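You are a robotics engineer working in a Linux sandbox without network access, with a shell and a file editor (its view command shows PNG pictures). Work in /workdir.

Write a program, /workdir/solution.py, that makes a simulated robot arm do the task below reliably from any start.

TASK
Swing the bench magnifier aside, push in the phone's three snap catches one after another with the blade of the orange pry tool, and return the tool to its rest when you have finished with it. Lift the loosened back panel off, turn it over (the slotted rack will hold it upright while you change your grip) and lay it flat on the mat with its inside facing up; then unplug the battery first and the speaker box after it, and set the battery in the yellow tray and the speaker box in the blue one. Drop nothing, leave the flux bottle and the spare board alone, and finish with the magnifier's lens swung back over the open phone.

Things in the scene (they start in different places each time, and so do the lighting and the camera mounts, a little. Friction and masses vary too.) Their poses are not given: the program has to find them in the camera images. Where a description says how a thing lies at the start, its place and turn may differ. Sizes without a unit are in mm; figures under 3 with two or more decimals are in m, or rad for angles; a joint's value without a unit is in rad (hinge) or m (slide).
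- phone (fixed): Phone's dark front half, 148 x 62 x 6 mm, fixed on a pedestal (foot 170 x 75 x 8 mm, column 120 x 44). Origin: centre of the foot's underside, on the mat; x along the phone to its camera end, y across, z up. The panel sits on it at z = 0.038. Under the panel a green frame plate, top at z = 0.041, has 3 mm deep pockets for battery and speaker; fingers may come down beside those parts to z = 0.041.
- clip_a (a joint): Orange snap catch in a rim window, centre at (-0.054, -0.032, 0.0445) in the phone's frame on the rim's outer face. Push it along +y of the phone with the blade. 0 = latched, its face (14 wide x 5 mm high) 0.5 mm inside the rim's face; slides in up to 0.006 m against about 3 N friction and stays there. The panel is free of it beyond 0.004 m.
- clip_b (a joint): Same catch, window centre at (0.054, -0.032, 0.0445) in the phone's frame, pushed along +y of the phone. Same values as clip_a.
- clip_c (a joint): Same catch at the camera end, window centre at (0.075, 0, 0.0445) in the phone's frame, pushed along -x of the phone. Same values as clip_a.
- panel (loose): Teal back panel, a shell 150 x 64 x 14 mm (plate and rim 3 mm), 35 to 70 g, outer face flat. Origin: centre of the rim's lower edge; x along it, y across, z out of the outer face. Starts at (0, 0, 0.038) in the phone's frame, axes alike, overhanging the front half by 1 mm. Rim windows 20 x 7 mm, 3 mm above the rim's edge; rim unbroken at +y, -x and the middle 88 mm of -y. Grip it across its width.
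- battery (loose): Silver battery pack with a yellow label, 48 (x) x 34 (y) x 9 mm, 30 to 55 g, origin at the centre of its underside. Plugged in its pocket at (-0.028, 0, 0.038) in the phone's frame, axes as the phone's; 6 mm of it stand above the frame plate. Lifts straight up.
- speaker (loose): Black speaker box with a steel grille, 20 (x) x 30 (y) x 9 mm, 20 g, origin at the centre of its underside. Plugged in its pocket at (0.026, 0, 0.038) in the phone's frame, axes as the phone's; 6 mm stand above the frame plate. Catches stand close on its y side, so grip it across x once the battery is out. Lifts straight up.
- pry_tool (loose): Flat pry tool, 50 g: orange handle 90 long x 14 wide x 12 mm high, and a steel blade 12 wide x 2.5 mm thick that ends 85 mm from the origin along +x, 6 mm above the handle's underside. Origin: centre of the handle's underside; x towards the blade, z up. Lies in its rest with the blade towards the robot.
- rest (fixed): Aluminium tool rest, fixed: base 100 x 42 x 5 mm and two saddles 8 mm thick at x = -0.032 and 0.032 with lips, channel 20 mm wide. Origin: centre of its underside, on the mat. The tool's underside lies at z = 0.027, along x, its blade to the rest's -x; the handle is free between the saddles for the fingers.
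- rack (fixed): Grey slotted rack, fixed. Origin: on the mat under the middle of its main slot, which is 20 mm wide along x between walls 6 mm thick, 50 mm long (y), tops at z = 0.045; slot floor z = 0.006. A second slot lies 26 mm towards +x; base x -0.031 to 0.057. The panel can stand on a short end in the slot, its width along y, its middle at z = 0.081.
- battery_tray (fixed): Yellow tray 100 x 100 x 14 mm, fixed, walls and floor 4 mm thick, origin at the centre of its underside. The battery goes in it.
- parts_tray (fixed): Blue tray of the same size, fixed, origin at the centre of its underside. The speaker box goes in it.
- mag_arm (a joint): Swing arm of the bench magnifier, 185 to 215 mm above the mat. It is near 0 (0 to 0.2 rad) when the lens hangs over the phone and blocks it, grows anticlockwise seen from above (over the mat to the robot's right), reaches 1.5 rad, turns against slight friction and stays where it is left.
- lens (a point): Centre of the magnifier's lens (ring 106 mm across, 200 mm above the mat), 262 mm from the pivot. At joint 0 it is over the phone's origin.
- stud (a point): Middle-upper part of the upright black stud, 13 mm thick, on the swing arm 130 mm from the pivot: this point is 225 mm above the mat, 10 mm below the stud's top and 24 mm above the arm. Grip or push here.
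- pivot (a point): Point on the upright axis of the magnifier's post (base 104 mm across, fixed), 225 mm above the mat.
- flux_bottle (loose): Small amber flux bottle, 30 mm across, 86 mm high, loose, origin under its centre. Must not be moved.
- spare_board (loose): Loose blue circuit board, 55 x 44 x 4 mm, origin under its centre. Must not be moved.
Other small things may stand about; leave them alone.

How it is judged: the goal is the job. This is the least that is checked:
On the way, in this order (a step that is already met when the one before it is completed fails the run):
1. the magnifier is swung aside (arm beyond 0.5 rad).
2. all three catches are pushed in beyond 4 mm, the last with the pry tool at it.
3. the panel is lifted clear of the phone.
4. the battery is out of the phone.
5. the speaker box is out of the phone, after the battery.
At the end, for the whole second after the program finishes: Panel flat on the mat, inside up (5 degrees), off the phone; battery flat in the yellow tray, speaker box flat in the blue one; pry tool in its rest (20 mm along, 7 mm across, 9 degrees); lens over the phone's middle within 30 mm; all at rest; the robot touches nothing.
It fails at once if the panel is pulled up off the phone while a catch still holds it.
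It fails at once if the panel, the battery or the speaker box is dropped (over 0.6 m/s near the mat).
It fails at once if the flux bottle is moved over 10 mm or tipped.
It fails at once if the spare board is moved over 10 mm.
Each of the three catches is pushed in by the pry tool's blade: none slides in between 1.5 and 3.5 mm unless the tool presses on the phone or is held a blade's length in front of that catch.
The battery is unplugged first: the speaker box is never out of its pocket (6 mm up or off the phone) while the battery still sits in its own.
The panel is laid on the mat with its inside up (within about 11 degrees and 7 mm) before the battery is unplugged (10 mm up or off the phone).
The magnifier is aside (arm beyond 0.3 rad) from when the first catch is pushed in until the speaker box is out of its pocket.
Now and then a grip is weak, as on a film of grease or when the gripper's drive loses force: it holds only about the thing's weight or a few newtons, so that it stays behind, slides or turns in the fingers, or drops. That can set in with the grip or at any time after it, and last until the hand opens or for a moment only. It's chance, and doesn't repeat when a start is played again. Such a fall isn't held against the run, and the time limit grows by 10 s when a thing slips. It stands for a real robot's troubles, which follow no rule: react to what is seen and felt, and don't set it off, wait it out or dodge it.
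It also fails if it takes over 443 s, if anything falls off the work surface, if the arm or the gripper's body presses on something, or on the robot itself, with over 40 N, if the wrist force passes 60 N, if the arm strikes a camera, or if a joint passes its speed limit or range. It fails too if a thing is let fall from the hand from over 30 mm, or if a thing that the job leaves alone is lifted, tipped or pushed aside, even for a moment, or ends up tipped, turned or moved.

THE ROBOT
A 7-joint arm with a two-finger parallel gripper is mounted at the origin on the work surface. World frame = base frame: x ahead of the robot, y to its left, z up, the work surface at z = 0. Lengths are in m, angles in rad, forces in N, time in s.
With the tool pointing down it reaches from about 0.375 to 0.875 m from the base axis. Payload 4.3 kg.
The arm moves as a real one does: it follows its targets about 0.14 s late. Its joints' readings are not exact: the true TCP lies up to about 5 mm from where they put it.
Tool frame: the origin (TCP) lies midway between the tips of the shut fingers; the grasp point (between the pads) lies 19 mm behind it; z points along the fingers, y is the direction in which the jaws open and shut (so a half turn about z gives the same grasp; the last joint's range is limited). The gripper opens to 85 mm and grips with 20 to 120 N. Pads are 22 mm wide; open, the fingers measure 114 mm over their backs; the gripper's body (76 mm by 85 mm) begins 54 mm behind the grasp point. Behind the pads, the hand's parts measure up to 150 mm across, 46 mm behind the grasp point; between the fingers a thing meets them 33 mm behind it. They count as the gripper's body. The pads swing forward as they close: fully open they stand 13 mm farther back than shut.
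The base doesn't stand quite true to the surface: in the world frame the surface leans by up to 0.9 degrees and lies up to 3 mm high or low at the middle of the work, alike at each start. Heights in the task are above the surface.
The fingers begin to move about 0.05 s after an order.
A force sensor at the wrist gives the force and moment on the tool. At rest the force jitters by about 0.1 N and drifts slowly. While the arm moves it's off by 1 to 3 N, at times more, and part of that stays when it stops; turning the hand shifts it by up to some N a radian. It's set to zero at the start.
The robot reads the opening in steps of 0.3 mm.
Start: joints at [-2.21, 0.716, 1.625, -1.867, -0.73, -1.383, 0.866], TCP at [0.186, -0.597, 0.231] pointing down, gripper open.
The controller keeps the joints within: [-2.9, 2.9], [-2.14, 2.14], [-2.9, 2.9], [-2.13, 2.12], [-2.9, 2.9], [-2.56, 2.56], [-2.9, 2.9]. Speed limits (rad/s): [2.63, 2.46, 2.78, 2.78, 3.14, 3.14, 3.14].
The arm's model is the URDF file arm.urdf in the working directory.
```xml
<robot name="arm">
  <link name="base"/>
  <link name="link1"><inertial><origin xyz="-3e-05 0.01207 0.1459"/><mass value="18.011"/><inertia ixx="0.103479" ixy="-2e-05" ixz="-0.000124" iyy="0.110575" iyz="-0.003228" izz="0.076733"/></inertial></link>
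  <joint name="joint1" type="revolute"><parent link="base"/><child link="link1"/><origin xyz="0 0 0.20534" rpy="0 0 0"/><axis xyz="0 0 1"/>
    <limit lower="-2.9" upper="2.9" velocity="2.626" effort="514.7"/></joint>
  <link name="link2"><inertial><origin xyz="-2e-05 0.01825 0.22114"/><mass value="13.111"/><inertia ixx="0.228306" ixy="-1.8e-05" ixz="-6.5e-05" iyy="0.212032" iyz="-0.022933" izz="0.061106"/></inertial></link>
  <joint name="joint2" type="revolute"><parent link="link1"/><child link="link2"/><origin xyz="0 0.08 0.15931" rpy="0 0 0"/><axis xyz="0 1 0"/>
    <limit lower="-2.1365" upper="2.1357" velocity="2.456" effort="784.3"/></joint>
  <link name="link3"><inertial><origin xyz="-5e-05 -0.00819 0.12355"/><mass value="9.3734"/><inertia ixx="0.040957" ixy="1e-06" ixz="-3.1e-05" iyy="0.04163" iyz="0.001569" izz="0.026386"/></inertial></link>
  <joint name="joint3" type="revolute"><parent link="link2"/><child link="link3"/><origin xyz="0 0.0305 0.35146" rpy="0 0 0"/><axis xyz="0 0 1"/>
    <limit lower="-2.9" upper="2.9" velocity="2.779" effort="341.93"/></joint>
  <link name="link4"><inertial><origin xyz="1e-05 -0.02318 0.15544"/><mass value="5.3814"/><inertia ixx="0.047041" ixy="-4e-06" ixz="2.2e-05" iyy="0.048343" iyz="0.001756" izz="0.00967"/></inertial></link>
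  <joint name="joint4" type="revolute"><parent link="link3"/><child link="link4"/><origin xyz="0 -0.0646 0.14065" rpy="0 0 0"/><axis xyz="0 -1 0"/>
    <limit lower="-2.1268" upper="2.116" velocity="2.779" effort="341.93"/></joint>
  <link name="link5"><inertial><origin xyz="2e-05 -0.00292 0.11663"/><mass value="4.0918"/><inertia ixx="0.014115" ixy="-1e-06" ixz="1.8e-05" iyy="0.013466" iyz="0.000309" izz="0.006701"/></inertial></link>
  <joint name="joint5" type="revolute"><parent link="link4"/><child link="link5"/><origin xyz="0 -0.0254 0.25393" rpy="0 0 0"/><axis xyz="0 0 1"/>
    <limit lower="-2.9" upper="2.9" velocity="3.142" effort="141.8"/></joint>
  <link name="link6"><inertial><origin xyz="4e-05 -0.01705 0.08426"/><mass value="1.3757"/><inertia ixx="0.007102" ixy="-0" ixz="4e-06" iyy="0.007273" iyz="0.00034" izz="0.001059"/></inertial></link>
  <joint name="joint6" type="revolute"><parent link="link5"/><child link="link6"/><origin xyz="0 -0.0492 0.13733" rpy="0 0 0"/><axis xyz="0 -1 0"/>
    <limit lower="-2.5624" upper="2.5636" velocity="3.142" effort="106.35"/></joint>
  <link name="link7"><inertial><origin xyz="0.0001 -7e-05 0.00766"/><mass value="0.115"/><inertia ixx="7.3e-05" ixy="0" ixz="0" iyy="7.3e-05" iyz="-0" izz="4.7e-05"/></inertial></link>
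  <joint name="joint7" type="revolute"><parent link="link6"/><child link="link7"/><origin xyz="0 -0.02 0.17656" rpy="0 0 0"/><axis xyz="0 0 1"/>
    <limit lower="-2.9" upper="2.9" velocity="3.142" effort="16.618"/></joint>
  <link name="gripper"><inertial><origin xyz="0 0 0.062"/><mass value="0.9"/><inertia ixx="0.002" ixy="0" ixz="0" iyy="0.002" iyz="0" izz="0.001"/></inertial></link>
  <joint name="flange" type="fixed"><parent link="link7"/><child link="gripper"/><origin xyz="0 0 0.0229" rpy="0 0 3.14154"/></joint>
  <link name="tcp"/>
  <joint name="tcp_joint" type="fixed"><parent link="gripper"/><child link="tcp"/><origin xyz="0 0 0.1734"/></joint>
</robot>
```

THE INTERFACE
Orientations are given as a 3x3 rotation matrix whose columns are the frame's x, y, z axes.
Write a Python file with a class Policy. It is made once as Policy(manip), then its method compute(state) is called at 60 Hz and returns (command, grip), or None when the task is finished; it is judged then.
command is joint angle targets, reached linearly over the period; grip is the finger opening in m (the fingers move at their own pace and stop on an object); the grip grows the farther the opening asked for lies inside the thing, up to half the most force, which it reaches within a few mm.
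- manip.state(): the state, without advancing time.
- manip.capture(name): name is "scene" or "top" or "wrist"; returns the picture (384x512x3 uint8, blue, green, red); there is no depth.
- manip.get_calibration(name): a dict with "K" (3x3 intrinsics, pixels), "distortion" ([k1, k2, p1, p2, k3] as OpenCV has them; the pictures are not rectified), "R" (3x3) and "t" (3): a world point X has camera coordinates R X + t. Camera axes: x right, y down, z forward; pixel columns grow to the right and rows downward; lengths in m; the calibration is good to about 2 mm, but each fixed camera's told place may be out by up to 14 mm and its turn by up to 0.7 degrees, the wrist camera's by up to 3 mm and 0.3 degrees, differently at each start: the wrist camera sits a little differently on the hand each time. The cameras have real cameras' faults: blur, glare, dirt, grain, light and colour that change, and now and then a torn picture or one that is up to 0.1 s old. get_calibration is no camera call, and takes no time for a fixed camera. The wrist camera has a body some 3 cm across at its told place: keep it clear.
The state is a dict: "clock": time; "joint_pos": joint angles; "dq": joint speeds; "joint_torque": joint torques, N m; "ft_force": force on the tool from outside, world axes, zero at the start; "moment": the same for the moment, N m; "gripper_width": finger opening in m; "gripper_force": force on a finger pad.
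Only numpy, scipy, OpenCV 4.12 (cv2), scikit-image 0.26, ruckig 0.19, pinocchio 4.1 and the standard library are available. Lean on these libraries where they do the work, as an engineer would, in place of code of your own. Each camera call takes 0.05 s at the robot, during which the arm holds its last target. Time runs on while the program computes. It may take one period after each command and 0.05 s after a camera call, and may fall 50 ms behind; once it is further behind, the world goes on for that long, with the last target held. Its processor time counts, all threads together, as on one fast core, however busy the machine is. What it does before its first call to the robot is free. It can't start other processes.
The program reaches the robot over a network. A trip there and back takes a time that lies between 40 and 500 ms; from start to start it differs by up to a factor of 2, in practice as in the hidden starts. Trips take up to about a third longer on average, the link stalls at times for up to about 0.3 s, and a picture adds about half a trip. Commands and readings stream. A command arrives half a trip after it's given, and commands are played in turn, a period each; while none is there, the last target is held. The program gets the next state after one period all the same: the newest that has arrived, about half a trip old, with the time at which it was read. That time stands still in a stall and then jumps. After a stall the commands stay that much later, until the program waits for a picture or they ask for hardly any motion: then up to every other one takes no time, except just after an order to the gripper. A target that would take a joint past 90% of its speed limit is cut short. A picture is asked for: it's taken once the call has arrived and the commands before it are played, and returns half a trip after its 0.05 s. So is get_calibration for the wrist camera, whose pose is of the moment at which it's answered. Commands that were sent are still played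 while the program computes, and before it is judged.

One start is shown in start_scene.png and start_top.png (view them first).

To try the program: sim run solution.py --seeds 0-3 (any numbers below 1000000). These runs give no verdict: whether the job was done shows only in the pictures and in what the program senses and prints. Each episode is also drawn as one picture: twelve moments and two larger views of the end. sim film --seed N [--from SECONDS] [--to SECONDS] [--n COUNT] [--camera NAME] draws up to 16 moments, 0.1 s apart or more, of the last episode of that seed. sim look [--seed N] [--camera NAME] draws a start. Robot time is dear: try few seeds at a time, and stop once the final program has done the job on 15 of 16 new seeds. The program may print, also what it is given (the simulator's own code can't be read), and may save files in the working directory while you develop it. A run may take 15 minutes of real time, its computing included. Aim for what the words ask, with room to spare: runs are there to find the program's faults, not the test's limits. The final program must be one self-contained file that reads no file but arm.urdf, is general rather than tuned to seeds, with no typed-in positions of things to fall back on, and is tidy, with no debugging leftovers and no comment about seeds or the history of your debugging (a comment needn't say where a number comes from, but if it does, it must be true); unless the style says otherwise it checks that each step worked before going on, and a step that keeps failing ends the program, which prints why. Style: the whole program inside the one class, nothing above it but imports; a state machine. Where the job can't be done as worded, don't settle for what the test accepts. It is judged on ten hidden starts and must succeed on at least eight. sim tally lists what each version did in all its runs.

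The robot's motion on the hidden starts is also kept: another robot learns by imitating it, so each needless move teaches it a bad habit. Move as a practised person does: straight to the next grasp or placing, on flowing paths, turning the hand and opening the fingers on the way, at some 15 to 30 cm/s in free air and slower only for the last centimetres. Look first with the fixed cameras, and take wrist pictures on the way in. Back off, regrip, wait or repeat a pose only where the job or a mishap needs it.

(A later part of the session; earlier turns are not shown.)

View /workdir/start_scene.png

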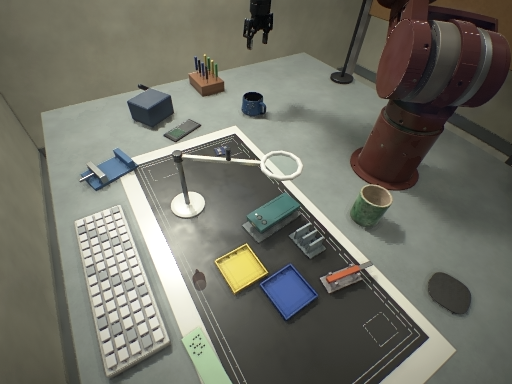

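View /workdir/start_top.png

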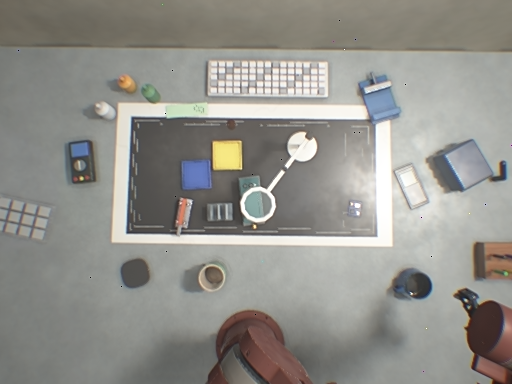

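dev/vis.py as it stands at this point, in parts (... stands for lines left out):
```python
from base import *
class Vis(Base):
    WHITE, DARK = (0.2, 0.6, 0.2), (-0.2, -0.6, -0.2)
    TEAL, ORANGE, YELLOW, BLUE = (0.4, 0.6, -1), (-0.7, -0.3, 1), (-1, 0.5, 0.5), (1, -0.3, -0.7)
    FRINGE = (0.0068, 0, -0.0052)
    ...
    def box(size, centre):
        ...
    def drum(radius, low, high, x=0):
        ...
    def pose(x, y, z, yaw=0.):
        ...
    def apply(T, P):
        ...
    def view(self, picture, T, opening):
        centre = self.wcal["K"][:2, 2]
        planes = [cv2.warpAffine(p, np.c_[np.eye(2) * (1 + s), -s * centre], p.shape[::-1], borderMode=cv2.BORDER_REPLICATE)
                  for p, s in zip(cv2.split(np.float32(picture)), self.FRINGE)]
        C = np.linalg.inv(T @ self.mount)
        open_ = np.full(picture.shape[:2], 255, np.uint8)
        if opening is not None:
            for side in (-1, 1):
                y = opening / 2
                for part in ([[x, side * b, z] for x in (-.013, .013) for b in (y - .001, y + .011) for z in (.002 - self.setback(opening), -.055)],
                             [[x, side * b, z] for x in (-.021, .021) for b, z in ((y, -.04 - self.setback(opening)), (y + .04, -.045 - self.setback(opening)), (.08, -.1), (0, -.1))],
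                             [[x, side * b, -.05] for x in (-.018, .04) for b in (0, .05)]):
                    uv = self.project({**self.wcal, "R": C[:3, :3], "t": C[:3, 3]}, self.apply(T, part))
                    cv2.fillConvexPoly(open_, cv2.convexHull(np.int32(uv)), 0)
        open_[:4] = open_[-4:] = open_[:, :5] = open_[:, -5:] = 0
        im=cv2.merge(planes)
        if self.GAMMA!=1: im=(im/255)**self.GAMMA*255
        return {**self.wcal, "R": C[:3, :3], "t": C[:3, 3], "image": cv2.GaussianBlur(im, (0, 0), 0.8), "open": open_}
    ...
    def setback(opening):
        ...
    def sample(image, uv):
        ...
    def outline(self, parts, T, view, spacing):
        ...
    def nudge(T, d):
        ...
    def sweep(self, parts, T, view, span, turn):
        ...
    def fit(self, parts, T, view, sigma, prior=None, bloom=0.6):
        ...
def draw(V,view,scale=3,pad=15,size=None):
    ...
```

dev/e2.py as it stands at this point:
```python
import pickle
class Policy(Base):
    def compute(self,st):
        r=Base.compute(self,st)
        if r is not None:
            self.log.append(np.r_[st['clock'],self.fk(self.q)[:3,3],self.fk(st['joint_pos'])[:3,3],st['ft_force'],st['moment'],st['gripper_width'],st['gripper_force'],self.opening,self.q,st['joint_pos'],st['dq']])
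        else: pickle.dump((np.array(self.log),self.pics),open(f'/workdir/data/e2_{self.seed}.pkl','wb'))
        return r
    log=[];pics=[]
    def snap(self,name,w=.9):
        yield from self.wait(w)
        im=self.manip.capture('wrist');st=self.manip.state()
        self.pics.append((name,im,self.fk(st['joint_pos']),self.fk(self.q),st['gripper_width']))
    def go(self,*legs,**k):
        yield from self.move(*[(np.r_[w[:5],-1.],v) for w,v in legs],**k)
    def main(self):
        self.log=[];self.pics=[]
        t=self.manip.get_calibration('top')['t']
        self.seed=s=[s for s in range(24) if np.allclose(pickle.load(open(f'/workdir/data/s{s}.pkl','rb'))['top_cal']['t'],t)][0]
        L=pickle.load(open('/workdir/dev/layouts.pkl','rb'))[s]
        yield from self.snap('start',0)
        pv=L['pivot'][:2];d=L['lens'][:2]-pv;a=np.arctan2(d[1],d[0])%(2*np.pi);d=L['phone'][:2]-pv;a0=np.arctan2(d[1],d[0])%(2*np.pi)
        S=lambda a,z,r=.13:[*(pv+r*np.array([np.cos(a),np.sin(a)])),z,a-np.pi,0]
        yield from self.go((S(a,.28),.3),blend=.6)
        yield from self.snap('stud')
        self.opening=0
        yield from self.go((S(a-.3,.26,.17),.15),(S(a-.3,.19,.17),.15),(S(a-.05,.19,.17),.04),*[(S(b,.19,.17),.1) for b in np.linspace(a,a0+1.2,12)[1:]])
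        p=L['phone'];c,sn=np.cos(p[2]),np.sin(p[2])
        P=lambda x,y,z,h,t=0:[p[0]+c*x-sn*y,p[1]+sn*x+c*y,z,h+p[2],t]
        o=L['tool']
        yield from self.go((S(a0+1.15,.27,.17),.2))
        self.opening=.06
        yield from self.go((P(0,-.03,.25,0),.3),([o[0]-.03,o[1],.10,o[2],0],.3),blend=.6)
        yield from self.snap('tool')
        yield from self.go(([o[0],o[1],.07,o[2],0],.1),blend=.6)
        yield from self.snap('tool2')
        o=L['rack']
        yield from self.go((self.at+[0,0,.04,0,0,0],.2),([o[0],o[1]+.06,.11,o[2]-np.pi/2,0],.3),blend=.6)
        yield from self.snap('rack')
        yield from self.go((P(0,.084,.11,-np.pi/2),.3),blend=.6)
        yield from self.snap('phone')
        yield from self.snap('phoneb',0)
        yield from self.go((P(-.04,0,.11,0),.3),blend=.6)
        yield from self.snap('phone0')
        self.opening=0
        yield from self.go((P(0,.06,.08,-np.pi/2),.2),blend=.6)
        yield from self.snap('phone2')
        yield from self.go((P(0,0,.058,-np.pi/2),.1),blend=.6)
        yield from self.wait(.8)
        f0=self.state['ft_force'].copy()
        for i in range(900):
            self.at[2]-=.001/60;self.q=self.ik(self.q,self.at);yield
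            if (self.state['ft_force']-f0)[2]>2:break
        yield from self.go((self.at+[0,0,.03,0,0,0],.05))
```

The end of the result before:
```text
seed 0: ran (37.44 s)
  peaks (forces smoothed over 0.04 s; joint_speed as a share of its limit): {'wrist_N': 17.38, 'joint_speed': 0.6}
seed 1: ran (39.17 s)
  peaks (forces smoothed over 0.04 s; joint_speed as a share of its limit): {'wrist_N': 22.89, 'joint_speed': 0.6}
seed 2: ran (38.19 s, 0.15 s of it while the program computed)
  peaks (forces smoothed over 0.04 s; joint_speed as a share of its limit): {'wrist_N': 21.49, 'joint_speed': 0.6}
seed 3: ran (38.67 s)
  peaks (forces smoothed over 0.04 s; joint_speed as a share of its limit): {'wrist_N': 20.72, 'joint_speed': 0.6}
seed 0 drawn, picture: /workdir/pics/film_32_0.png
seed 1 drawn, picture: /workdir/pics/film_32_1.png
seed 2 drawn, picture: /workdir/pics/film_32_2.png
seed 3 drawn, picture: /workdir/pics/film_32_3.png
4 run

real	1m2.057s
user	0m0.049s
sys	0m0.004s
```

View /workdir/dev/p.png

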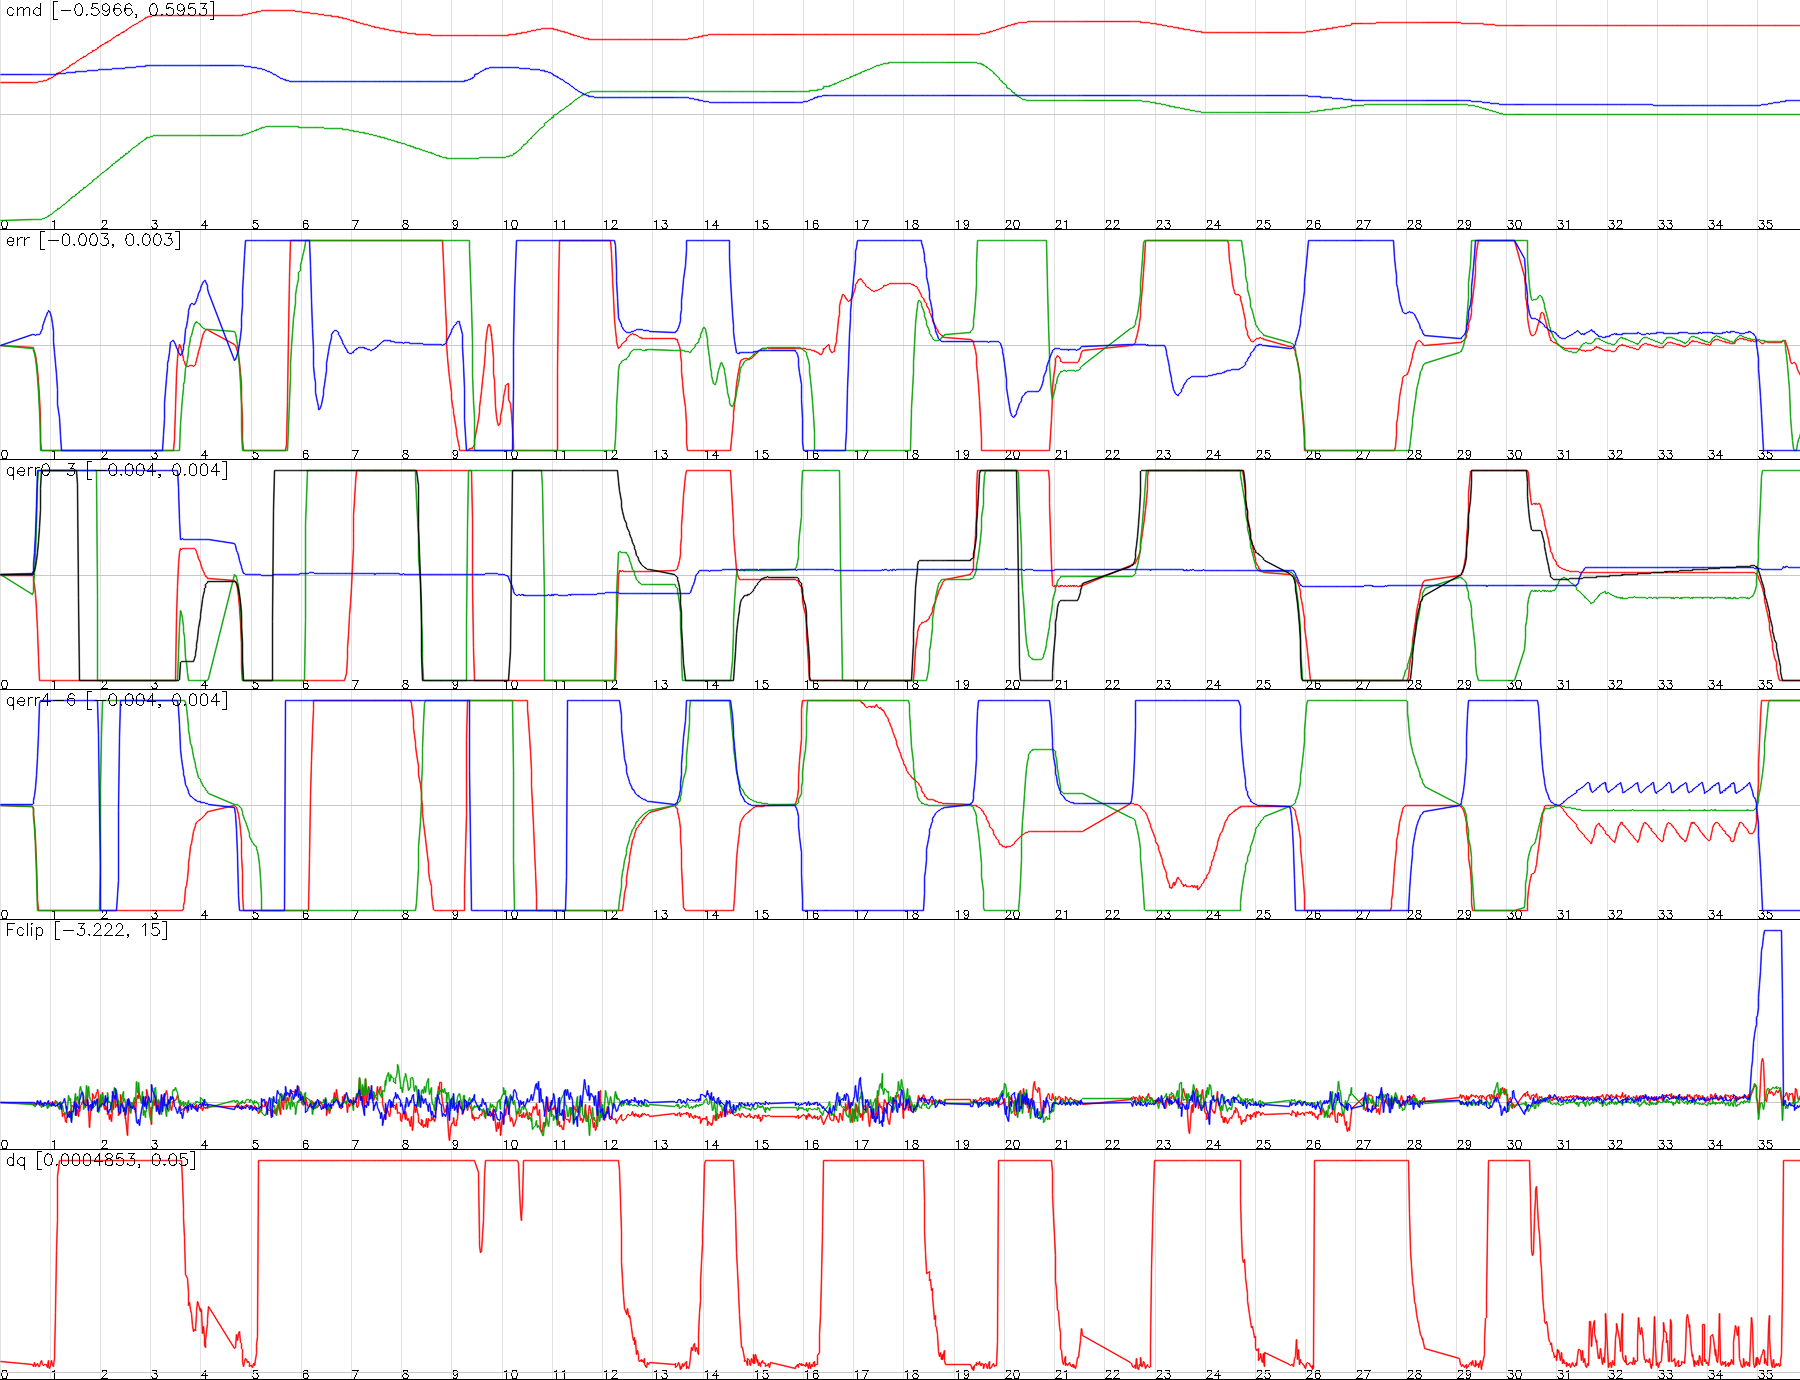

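```bash
cd /workdir/dev; python - <<'E'
s=open('vis.py').read()
a=s.index("            for side in (-1, 1):");b=s.index("                    uv = self.project({**")
s=s[:a]+'''            y, z = opening / 2, -self.setback(opening)
            for side in (-1, 1):
                for part in ([[x, side * b, c] for x in (-.012, .012) for b, c in ((y - .001, z + .002), (y + .008, z + .002), (y + .016, z - .012), (y - .001, z - .04), (y + .016, z - .04))],
                             [[x, side * b, c] for x in (-.014, .02) for b, c in ((y + .002, z - .037), (y + .03, z - .045), (.08, -.1), (.004, -.1))],
                             [[x, side * b, -.071] for x in (.01, .04) for b in (0, .05)]):
'''+s[b:]
open('vis.py','w').write(s)
s=open('t1.py').read()
s=s[:s.index('out=[]')]+'''
out=[];mk=[]
for s in range(4):
    L,P=pickle.load(open(f'../data/e2_{s}.pkl','rb'));D={p[0]:p[1:] for p in P};V.mount=M0;a=A[s]
    T,q=V.fit([(E,V.DARK)],np.eye(4),V.view(D['start'][0],np.eye(4),None),[.002]*3+[.003]*3)
    f=L[-400:,9]-np.median(L[-400:-200,9]);k=np.argmax(f>4)
    print('SEED',s,T[:3,3]*1e3,q,'contact',L[-400:][k,6]*1e3-52)
    V.mount=np.linalg.inv(T)@M0
    d=a['lens']-a['pivot']
    for n,parts,g in [('stud',MAG,V.pose(*a['pivot'][:2],0,np.arctan2(d[1],d[0])))]+[(n,PANEL,V.pose(*a['phone'][:2],0,a['phone'][2])) for n in('phone','phoneb','phone0','phone2')]+[(n,p,V.pose(*a['tool'][:2],0,a['tool'][2])) for p in(TOOL,REST) for n in('tool','tool2') ]+[(n,p,V.pose(*a['rack'][:2],0,a['rack'][2]+np.pi/2)) for n in('rack',) for p in(RACK,RACK+RB)]:
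        v=V.view(D[n][0],D[n][1],D[n][3])
        T=V.sweep(parts,g,v,.024,.06 if n=='stud' else .15)
        T,q=V.fit(parts,T,v,[.02,.02,.005,.01,.01,.2])
        print(n,len(parts),T[:3,3]*1e3,round(np.degrees(np.arctan2(T[1,0],T[0,0])),2),T[:2,2]*1e3,round(q,2),V.last['spread'],V.last['sd'][:3]*1e3)
        if n in('stud','phone','tool2','rack'): out.append(draw(V,v,2,size=(220,280)))
        if s==0 and n in('stud','phone','phone2') and len(mk)<3: mk.append(np.uint8(v['image']*(.6+.4*(v['open']>0))[...,None]))
cv2.imwrite('m.png',mont(out,6));cv2.imwrite('m2.png',mont(mk,3))
'''
open('t2.py','w').write(s)
E
export OMP_NUM_THREADS=1; python t2.py 1;python t2.py 2.2
```

View /workdir/dev/m.png

View /workdir/dev/m2.png

```text
[[8.6, 8.9, -72.3, 8.8, 18.1, -72.6], [18.2, 20.0, -86.0, 17.2, 30.1, -73.5], [-10.8, 42.7, -35.1, -10.4, 42.7, -15.4], [-8.3, 42.7, -14.7, 6.0, 42.6, -14.6], [9.4, 44.1, -15.9, 9.7, 49.3, -16.1], [6.6, 55.6, -23.6, 7.3, 55.4, -42.0], [10.1, 74.4, -70.0, 10.1, 71.6, -91.4]]
SEED 0 [-1.42  1.54 -0.95] 0.9485294117647058 contact 2.5368409988206437
stud 6 [ 613.42 -231.74    3.65] 116.41 [  4.56 -21.44] 0.53 [ 0.95 -0.53 -0.04 -0.35 -0.01 -0.71] [0.34 0.42 1.06]
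phone 1 [496.95   1.01   1.5 ] -14.1 [-3.78  1.1 ] 0.96 [0.24] [0.27 0.43 0.82]
phoneb 1 [496.85   1.01   1.45] -14.08 [-1.88  1.13] 0.96 [0.33] [0.27 0.43 0.81]
phone0 1 [495.98   0.85   2.33] -14.14 [-2.6   1.09] 0.99 [0.07] [0.45 0.48 2.46]
phone2 1 [497.16   1.76   2.12] -14.19 [-1.54 -1.53] 0.77 [-0.02] [0.23 0.4  0.69]
tool 1 [445.54 132.02  -4.78] 5.31 [-0.4  -0.01] 0.66 [-0.76] [0.81 0.44 2.25]
tool2 1 [444.25 132.71  -4.62] 5.54 [ 0.4  -0.04] 0.67 [-1.22] [1.61 0.5  4.65]
tool 1 [446.34 133.9    7.91] 4.98 [-0.54  0.43] 0.9 [0.9] [0.59 0.18 2.37]
tool2 1 [447.4  133.7   11.98] 5.21 [-0.9   0.03] 0.98 [1.29] [1.14 0.19 3.39]
rack 3 [447.72 232.82   1.33] 84.44 [0.31 0.31] 0.61 [0.37 0.38 0.35] [0.6  0.47 1.63]
rack 4 [446.67 233.18   0.87] 84.39 [ 6.12 -3.85] 0.64 [0.26 0.28 0.22 0.77] [0.29 0.2  1.47]
SEED 1 [-1.08 -1.27 -0.43] 0.9621212121212122 contact 2.3091669035870552
stud 6 [ 695.53 -262.67   -0.61] 151.77 [ 2.93 -5.38] 0.62 [ 0.5  -1.24 -0.92 -0.28 -0.1  -0.43] [0.34 0.32 0.92]
phone 1 [ 486.64 -107.31    2.18] 12.75 [-3.41  0.47] 0.97 [-0.07] [0.26 0.41 0.79]
phoneb 1 [ 486.45 -107.69    2.11] 12.57 [1.63 1.24] 0.98 [0.01] [0.26 0.41 0.77]
phone0 1 [ 485.85 -107.7     0.75] 12.76 [-2.65 -0.47] 0.98 [0.39] [0.35 0.47 1.2 ]
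phone2 1 [ 486.73 -107.15    1.37] 12.6 [-0.38  0.4 ] 0.95 [0.47] [0.22 0.4  0.62]
tool 1 [545.8  143.31   0.34] -9.81 [0.3  0.28] 0.98 [-0.04] [0.61 0.36 1.85]
tool2 1 [544.12 143.64  -0.88] -9.75 [-0.09  0.44] 0.92 [-0.23] [1.11 0.41 4.55]
tool 1 [546.31 143.31   3.36] -9.92 [-0.14 -0.06] 0.9 [0.34] [0.37 0.18 2.28]
tool2 1 [545.77 143.71   6.12] -10.11 [ 1.8 -0.1] 0.86 [0.56] [0.71 0.18 2.75]
rack 3 [423.89 264.7   -0.86] 101.62 [-0.04 -0.64] 0.77 [0.29 0.12 0.15] [0.52 0.45 1.32]
rack 4 [424.52 264.87  -0.25] 101.78 [-7.23 -3.55] 0.73 [0.18 0.09 0.08 0.91] [0.29 0.19 1.2 ]
SEED 2 [-2.02  1.03  0.23] 0.9411764705882353 contact 2.340628101738595
stud 6 [ 610.55 -324.46   -1.22] 122.52 [-2.69 -1.55] 0.57 [ 0.54 -1.12 -0.79 -0.66 -0.04 -0.55] [0.35 0.4  0.9 ]
phone 1 [485.34 -95.64   0.94] -11.85 [-1.35 -0.35] 0.99 [0.24] [0.26 0.43 0.83]
phoneb 1 [485.33 -95.69   0.88] -11.86 [-1.61 -0.32] 0.99 [0.27] [0.26 0.43 0.82]
phone0 1 [484.13 -96.03   2.44] -11.91 [-1.23  0.42] 1.0 [0.14] [0.49 0.48 2.5 ]
phone2 1 [485.45 -95.46   1.37] -11.85 [-0.79 -1.86] 0.97 [0.27] [0.2  0.38 0.59]
tool 1 [557.61 249.49  -2.57] -11.62 [-0.43  0.07] 1.0 [0.15] [0.81 0.46 2.11]
tool2 1 [556.74 249.67  -0.13] -11.27 [-0.18 -0.13] 0.94 [-0.04] [1.74 0.58 4.59]
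tool 1 [562.78 248.63   3.69] -11.1 [-0.7   0.21] 0.82 [0.5] [0.59 0.24 2.43]
tool2 1 [562.6  248.63   4.16] -11.03 [-0.25  0.4 ] 0.88 [0.5] [1.19 0.3  3.6 ]
rack 3 [567.56  64.69   1.23] 66.81 [-0.6  -0.98] 0.81 [0.24 0.24 0.27] [0.63 0.47 1.22]
rack 4 [565.65  65.37   1.74] 66.72 [-3.08  3.07] 0.72 [0.23 0.24 0.35 0.07] [0.32 0.21 1.18]
SEED 3 [ 0.42  0.69 -1.34] 0.948905109489051 contact 2.3662723583436787
stud 6 [ 668.99 -253.6     1.47] 133.13 [ 6.64 -7.09] 0.53 [ 0.7  -0.77  0.06 -0.73 -0.03 -0.45] [0.39 0.36 1.21]
phone 1 [491.78 -62.9    1.38] 2.09 [-1.56  0.6 ] 0.96 [0.48] [0.25 0.44 0.81]
phoneb 1 [491.68 -62.58   1.19] 2.15 [-1.79  0.44] 0.95 [0.52] [0.25 0.43 0.8 ]
phone0 1 [490.27 -62.9   -1.76] 2.18 [-5.35 -3.04] 0.93 [1.23] [0.37 0.47 1.26]
phone2 1 [491.64 -62.69   1.87] 2.19 [ 4.63 -1.46] 0.94 [-0.1] [0.21 0.38 0.63]
tool 1 [431.22 240.47   0.13] -13.91 [ 0.24 -0.74] 0.98 [-0.2] [0.65 0.51 2.01]
tool2 1 [430.36 241.14   0.64] -14.03 [-0.01  0.46] 0.9 [0.14] [1.27 0.75 4.55]
tool 1 [433.46 239.5    2.74] -13.68 [-1.34  0.18] 0.85 [0.39] [0.43 0.34 2.47]
tool2 1 [433.69 240.01   3.58] -13.59 [-0.96  0.38] 0.89 [0.38] [0.89 0.49 3.52]
rack 3 [575.39  84.18   4.27] 93.34 [-0.03 -1.04] 0.97 [-0.02  0.12  0.63] [0.53 0.5  0.95]
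rack 4 [574.63  84.3    4.05] 93.53 [ 8.89 -3.16] 0.76 [-0.02  0.1   0.65  0.54] [0.34 0.33 0.87]
[[8.6, 8.9, -72.3, 8.8, 18.1, -72.6], [18.2, 20.0, -86.0, 17.2, 30.1, -73.5], [-10.8, 42.7, -35.1, -10.4, 42.7, -15.4], [-8.3, 42.7, -14.7, 6.0, 42.6, -14.6], [9.4, 44.1, -15.9, 9.7, 49.3, -16.1], [6.6, 55.6, -23.6, 7.3, 55.4, -42.0], [10.1, 74.4, -70.0, 10.1, 71.6, -91.4]]
SEED 0 [-1.32  1.55 -0.8 ] 0.9485294117647058 contact 2.5368409988206437
stud 6 [ 613.4  -231.71    3.67] 116.33 [  3.65 -20.91] 0.53 [ 0.8  -0.63 -0.03 -0.35  0.01 -0.71] [0.34 0.41 1.06]
phone 1 [496.86   1.13   1.54] -14.11 [-2.77  1.41] 0.98 [-0.12] [0.26 0.43 0.79]
phoneb 1 [496.77   1.22   1.71] -14.13 [0.21 0.28] 0.97 [-0.09] [0.26 0.43 0.79]
phone0 1 [495.98   0.99   0.81] -14.2 [-0.96  0.22] 1.0 [0.03] [0.43 0.48 2.49]
phone2 1 [497.12   1.74   2.03] -14.16 [-2.77 -2.3 ] 0.83 [-0.04] [0.22 0.39 0.65]
tool 1 [445.63 132.    -4.24] 5.13 [-0.4   0.02] 0.69 [-0.66] [0.83 0.44 2.26]
tool2 1 [444.28 132.78  -4.52] 5.6 [ 0.4  -0.02] 0.74 [-1.19] [1.62 0.49 4.63]
tool 1 [446.25 134.12   7.35] 5.02 [-0.02  0.26] 0.91 [0.71] [0.61 0.19 2.45]
tool2 1 [447.08 133.88  10.93] 5.27 [-0.95  0.03] 0.96 [1.18] [1.14 0.19 3.4 ]
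rack 3 [448.04 232.81   2.15] 84.08 [0.08 0.1 ] 0.65 [0.21 0.22 0.33] [0.56 0.47 1.51]
rack 4 [446.65 233.37   0.47] 84.28 [ 5.66 -6.9 ] 0.65 [0.05 0.13 0.05 0.56] [0.29 0.2  1.43]
SEED 1 [-1.   -1.3  -0.26] 0.9166666666666666 contact 2.3091669035870552
stud 6 [ 695.59 -262.98   -0.81] 151.74 [ 1.11 -3.62] 0.65 [-0.05 -1.41 -1.08 -0.26 -0.07 -0.41] [0.35 0.32 0.89]
phone 1 [ 486.38 -107.13    1.69] 12.74 [-0.57 -0.68] 1.0 [-0.25] [0.26 0.41 0.79]
phoneb 1 [ 486.27 -107.4     1.95] 12.58 [ 1.63 -0.36] 1.0 [-0.3] [0.25 0.41 0.78]
phone0 1 [ 485.89 -107.66    0.96] 12.67 [-0.78 -0.48] 0.98 [0.03] [0.35 0.47 1.18]
phone2 1 [ 486.74 -107.04    1.69] 12.7 [-2.3  -0.13] 1.0 [-0.2] [0.22 0.4  0.65]
tool 1 [545.82 143.1    1.25] -9.87 [0.92 0.86] 1.0 [-0.32] [0.62 0.36 1.86]
tool2 1 [544.05 143.53  -0.64] -9.87 [-0.18  0.3 ] 0.96 [-0.17] [1.11 0.41 4.55]
tool 1 [545.87 143.32  -0.39] -10.06 [-0.58  0.15] 0.81 [-0.01] [0.38 0.19 2.45]
tool2 1 [544.82 143.69   3.83] -10.27 [ 1.4  -0.19] 0.83 [0.42] [0.71 0.19 2.63]
rack 3 [423.44 264.79  -1.91] 101.78 [ 0.08 -1.18] 0.85 [ 0.48 -0.2   0.02] [0.54 0.45 1.17]
rack 4 [424.16 264.87  -1.44] 101.9 [-4.86 -0.57] 0.74 [ 0.46 -0.22 -0.03  0.66] [0.3  0.19 1.08]
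SEED 2 [-2.05  1.03  0.46] 0.9338235294117647 contact 2.340628101738595
stud 6 [ 610.32 -324.6    -0.64] 122.63 [-0.08 -1.72] 0.57 [-0.08 -1.4  -0.78 -0.5  -0.12 -0.7 ] [0.34 0.4  0.94]
phone 1 [485.01 -95.57   2.06] -11.89 [-0.63  0.49] 1.0 [-0.37] [0.26 0.43 0.8 ]
phoneb 1 [485.   -95.65   1.89] -11.89 [-0.96  0.37] 1.0 [-0.27] [0.26 0.43 0.8 ]
phone0 1 [484.56 -96.14   0.51] -11.93 [-1.25  0.35] 1.0 [0.] [0.49 0.48 2.54]
phone2 1 [485.32 -95.62   1.32] -11.92 [-2.64  0.44] 1.0 [0.15] [0.2  0.38 0.58]
tool 1 [557.84 249.59  -2.34] -11.59 [-0.41  0.13] 1.0 [-0.35] [0.79 0.45 2.08]
tool2 1 [555.94 249.96  -0.56] -11.09 [-0.1  -0.03] 1.0 [-0.16] [1.75 0.59 4.58]
tool 1 [561.79 248.85   1.18] -11.05 [-0.96  0.41] 0.8 [0.32] [0.64 0.27 2.7 ]
tool2 1 [561.23 248.98   1.78] -10.98 [-0.2   0.47] 0.87 [0.23] [1.22 0.31 3.63]
rack 3 [567.31  64.76   1.33] 66.79 [-0.8  -0.85] 0.83 [-0.11 -0.19  0.01] [0.62 0.47 1.18]
rack 4 [565.7   65.34   1.79] 66.65 [-1.61  1.91] 0.73 [-0.11 -0.16  0.13 -0.23] [0.32 0.21 1.12]
SEED 3 [ 0.48  0.73 -1.1 ] 0.948905109489051 contact 2.3662723583436787
stud 6 [ 669.38 -253.48    1.12] 133.11 [ 3.79 -5.74] 0.52 [ 0.34 -0.9  -0.01 -0.54 -0.05 -0.37] [0.4  0.38 1.22]
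phone 1 [491.87 -62.71   1.55] 2.18 [-0.24  0.88] 0.98 [-0.12] [0.27 0.44 0.87]
phoneb 1 [491.75 -62.44   1.58] 2.24 [-0.78  1.25] 0.98 [-0.15] [0.25 0.44 0.82]
phone0 1 [490.62 -62.92  -0.94] 2.12 [-4.66 -0.54] 0.97 [0.65] [0.36 0.47 1.2 ]
phone2 1 [491.81 -62.62   2.27] 2.23 [1.12 0.34] 0.98 [-0.6] [0.22 0.39 0.68]
tool 1 [431.74 240.63   1.13] -13.71 [ 0.22 -1.53] 0.99 [-0.58] [0.66 0.51 2.06]
tool2 1 [430.46 241.27   0.72] -13.73 [-0.09  0.52] 1.0 [0.17] [1.26 0.75 4.54]
tool 1 [432.94 240.03  -0.2 ] -13.63 [-0.42  0.35] 0.82 [-0.] [0.45 0.35 2.57]
tool2 1 [433.13 240.51   0.21] -13.58 [-0.9  0.3] 0.84 [-0.01] [0.89 0.5  3.61]
rack 3 [575.36  84.34   3.72] 93.54 [ 0.17 -1.46] 0.99 [-0.44 -0.25  0.04] [0.52 0.5  0.92]
rack 4 [575.63  84.63   3.69] 93.43 [-2.56 -7.42] 0.82 [-0.42 -0.27  0.06  1.34] [0.21 0.43 0.87]
```

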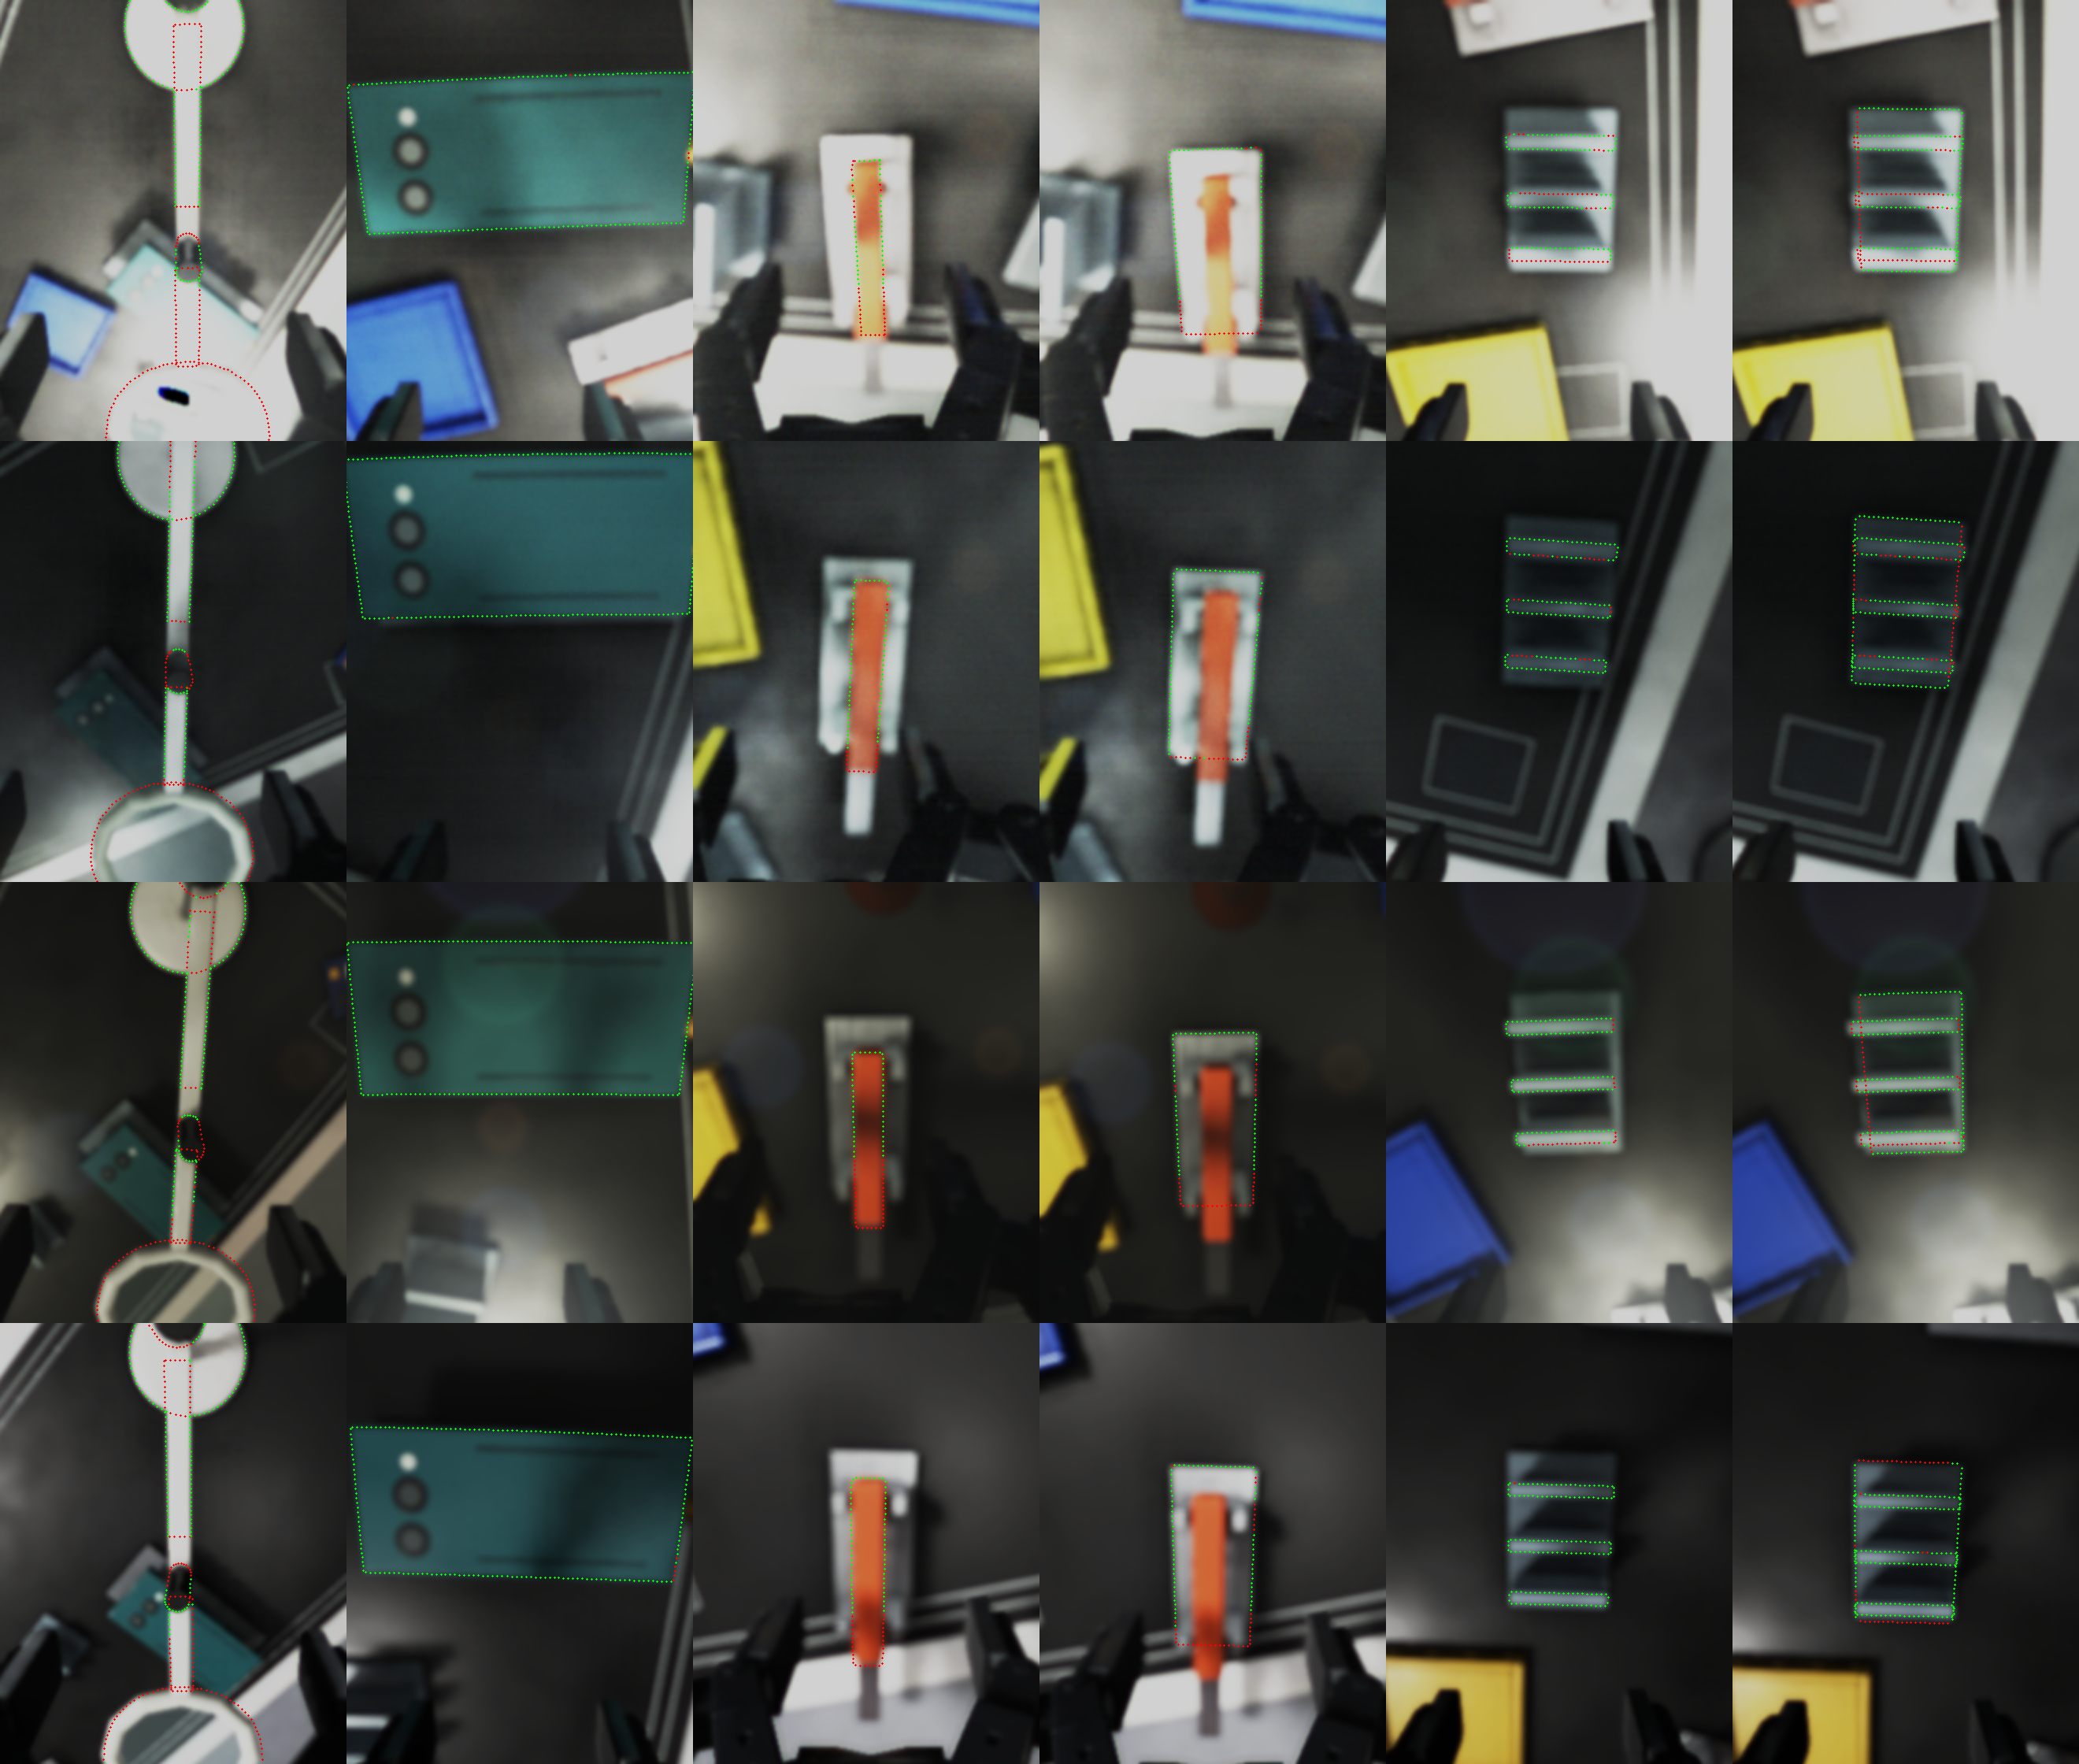

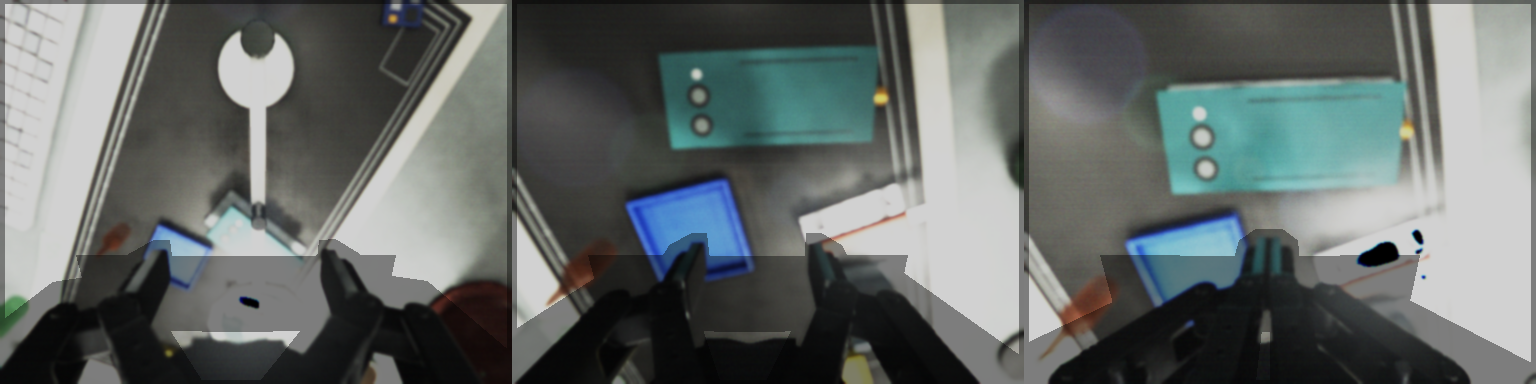

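```bash
cd /workdir/dev; python - <<'E'
s=open('e2.py').read()
s=s[:s.index("        yield from self.snap('start',0)")].replace('e2_','e3_')+'''
        self.opening=0
        yield from self.go(([.5,.1,.3,0,0],.3),blend=.6)
        def clear(x,y): return min(np.hypot(x-v[0],y-v[1])-r for v,r in zip([L[k] for k in('yellow','blue','phone','tool','pivot','lens','bottle','rack')],(.075,.075,.1,.09,.12,.14,.07,.065)))
        for tx,ty,h in [(.43,.12,0),(.43,.38,0),(.58,.38,0),(.74,.35,0),(.6,.17,0),(.6,.17,-1.57),(.72,.03,0)]:
            c=[(np.hypot(x-tx,y-ty),x,y) for x in np.arange(.41,.76,.01) for y in np.arange(0,.41,.01) if clear(x,y)>.012]
            _,x,y=min(c)
            yield from self.go((np.r_[self.at[:2],.12,self.at[3:5]],.2),([x,y,.12,h,0],.3),([x,y,.03,h,0],.2),([x,y,.0065,h,0],.05),blend=.5)
            yield from self.wait(.6)
            f0=self.state['ft_force'].copy()
            for i in range(900):
                self.at[2]-=.0015/60;self.q=self.ik(self.q,self.at);yield
                if (self.state['ft_force']-f0)[2]>2.5:break
            print('T',s,h,*(self.fk(self.state['joint_pos'])[:3,3]*1e3).round(2))
        yield from self.go((np.r_[self.at[:2],.12,self.at[3:5]],.2))
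'''
open('e3.py','w').write(s)
E
cat base.py e3.py > run.py; cd ..; sim run dev/run.py --seeds 3,6,17
```

```text
seed 3: ran (50.98 s)
  peaks (forces smoothed over 0.04 s; joint_speed as a share of its limit): {'wrist_N': 38.4, 'joint_speed': 0.6}
  printed:
    T 3 0 430.38 120.01 2.6
    T 3 0 429.69 379.49 2.64
    T 3 0 550.16 399.82 2.76
    T 3 0 740.06 349.87 2.74
    T 3 0 569.66 149.66 2.83
    T 3 -1.57 569.73 149.4 2.83
    T 3 0 719.71 20.2 2.68
seed 6: ran (50.08 s)
  peaks (forces smoothed over 0.04 s; joint_speed as a share of its limit): {'wrist_N': 33.23, 'joint_speed': 0.6}
  printed:
    T 6 0 440.19 130.18 2.65
    T 6 0 429.85 379.4 2.63
    T 6 0 589.88 380.03 2.81
    T 6 0 740.16 349.73 2.75
    T 6 0 559.8 189.5 2.85
    T 6 -1.57 560.01 189.72 2.85
    T 6 0 719.62 30.26 2.69
seed 17: ran (51.79 s)
  peaks (forces smoothed over 0.04 s; joint_speed as a share of its limit): {'wrist_N': 49.28, 'joint_speed': 0.6}
  printed:
    T 17 0 430.15 80.14 2.57
    T 17 0 429.89 379.39 2.63
    T 17 0 510.17 389.58 2.74
    T 17 0 740.02 349.93 2.75
    T 17 0 589.76 139.44 2.84
    T 17 -1.57 589.88 139.88 2.84
    T 17 0 719.7 29.9 2.7
seed 3 drawn, picture: /workdir/pics/film_35_3.png
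seed 6 drawn, picture: /workdir/pics/film_35_6.png
seed 17 drawn, picture: /workdir/pics/film_35_17.png
3 run
```

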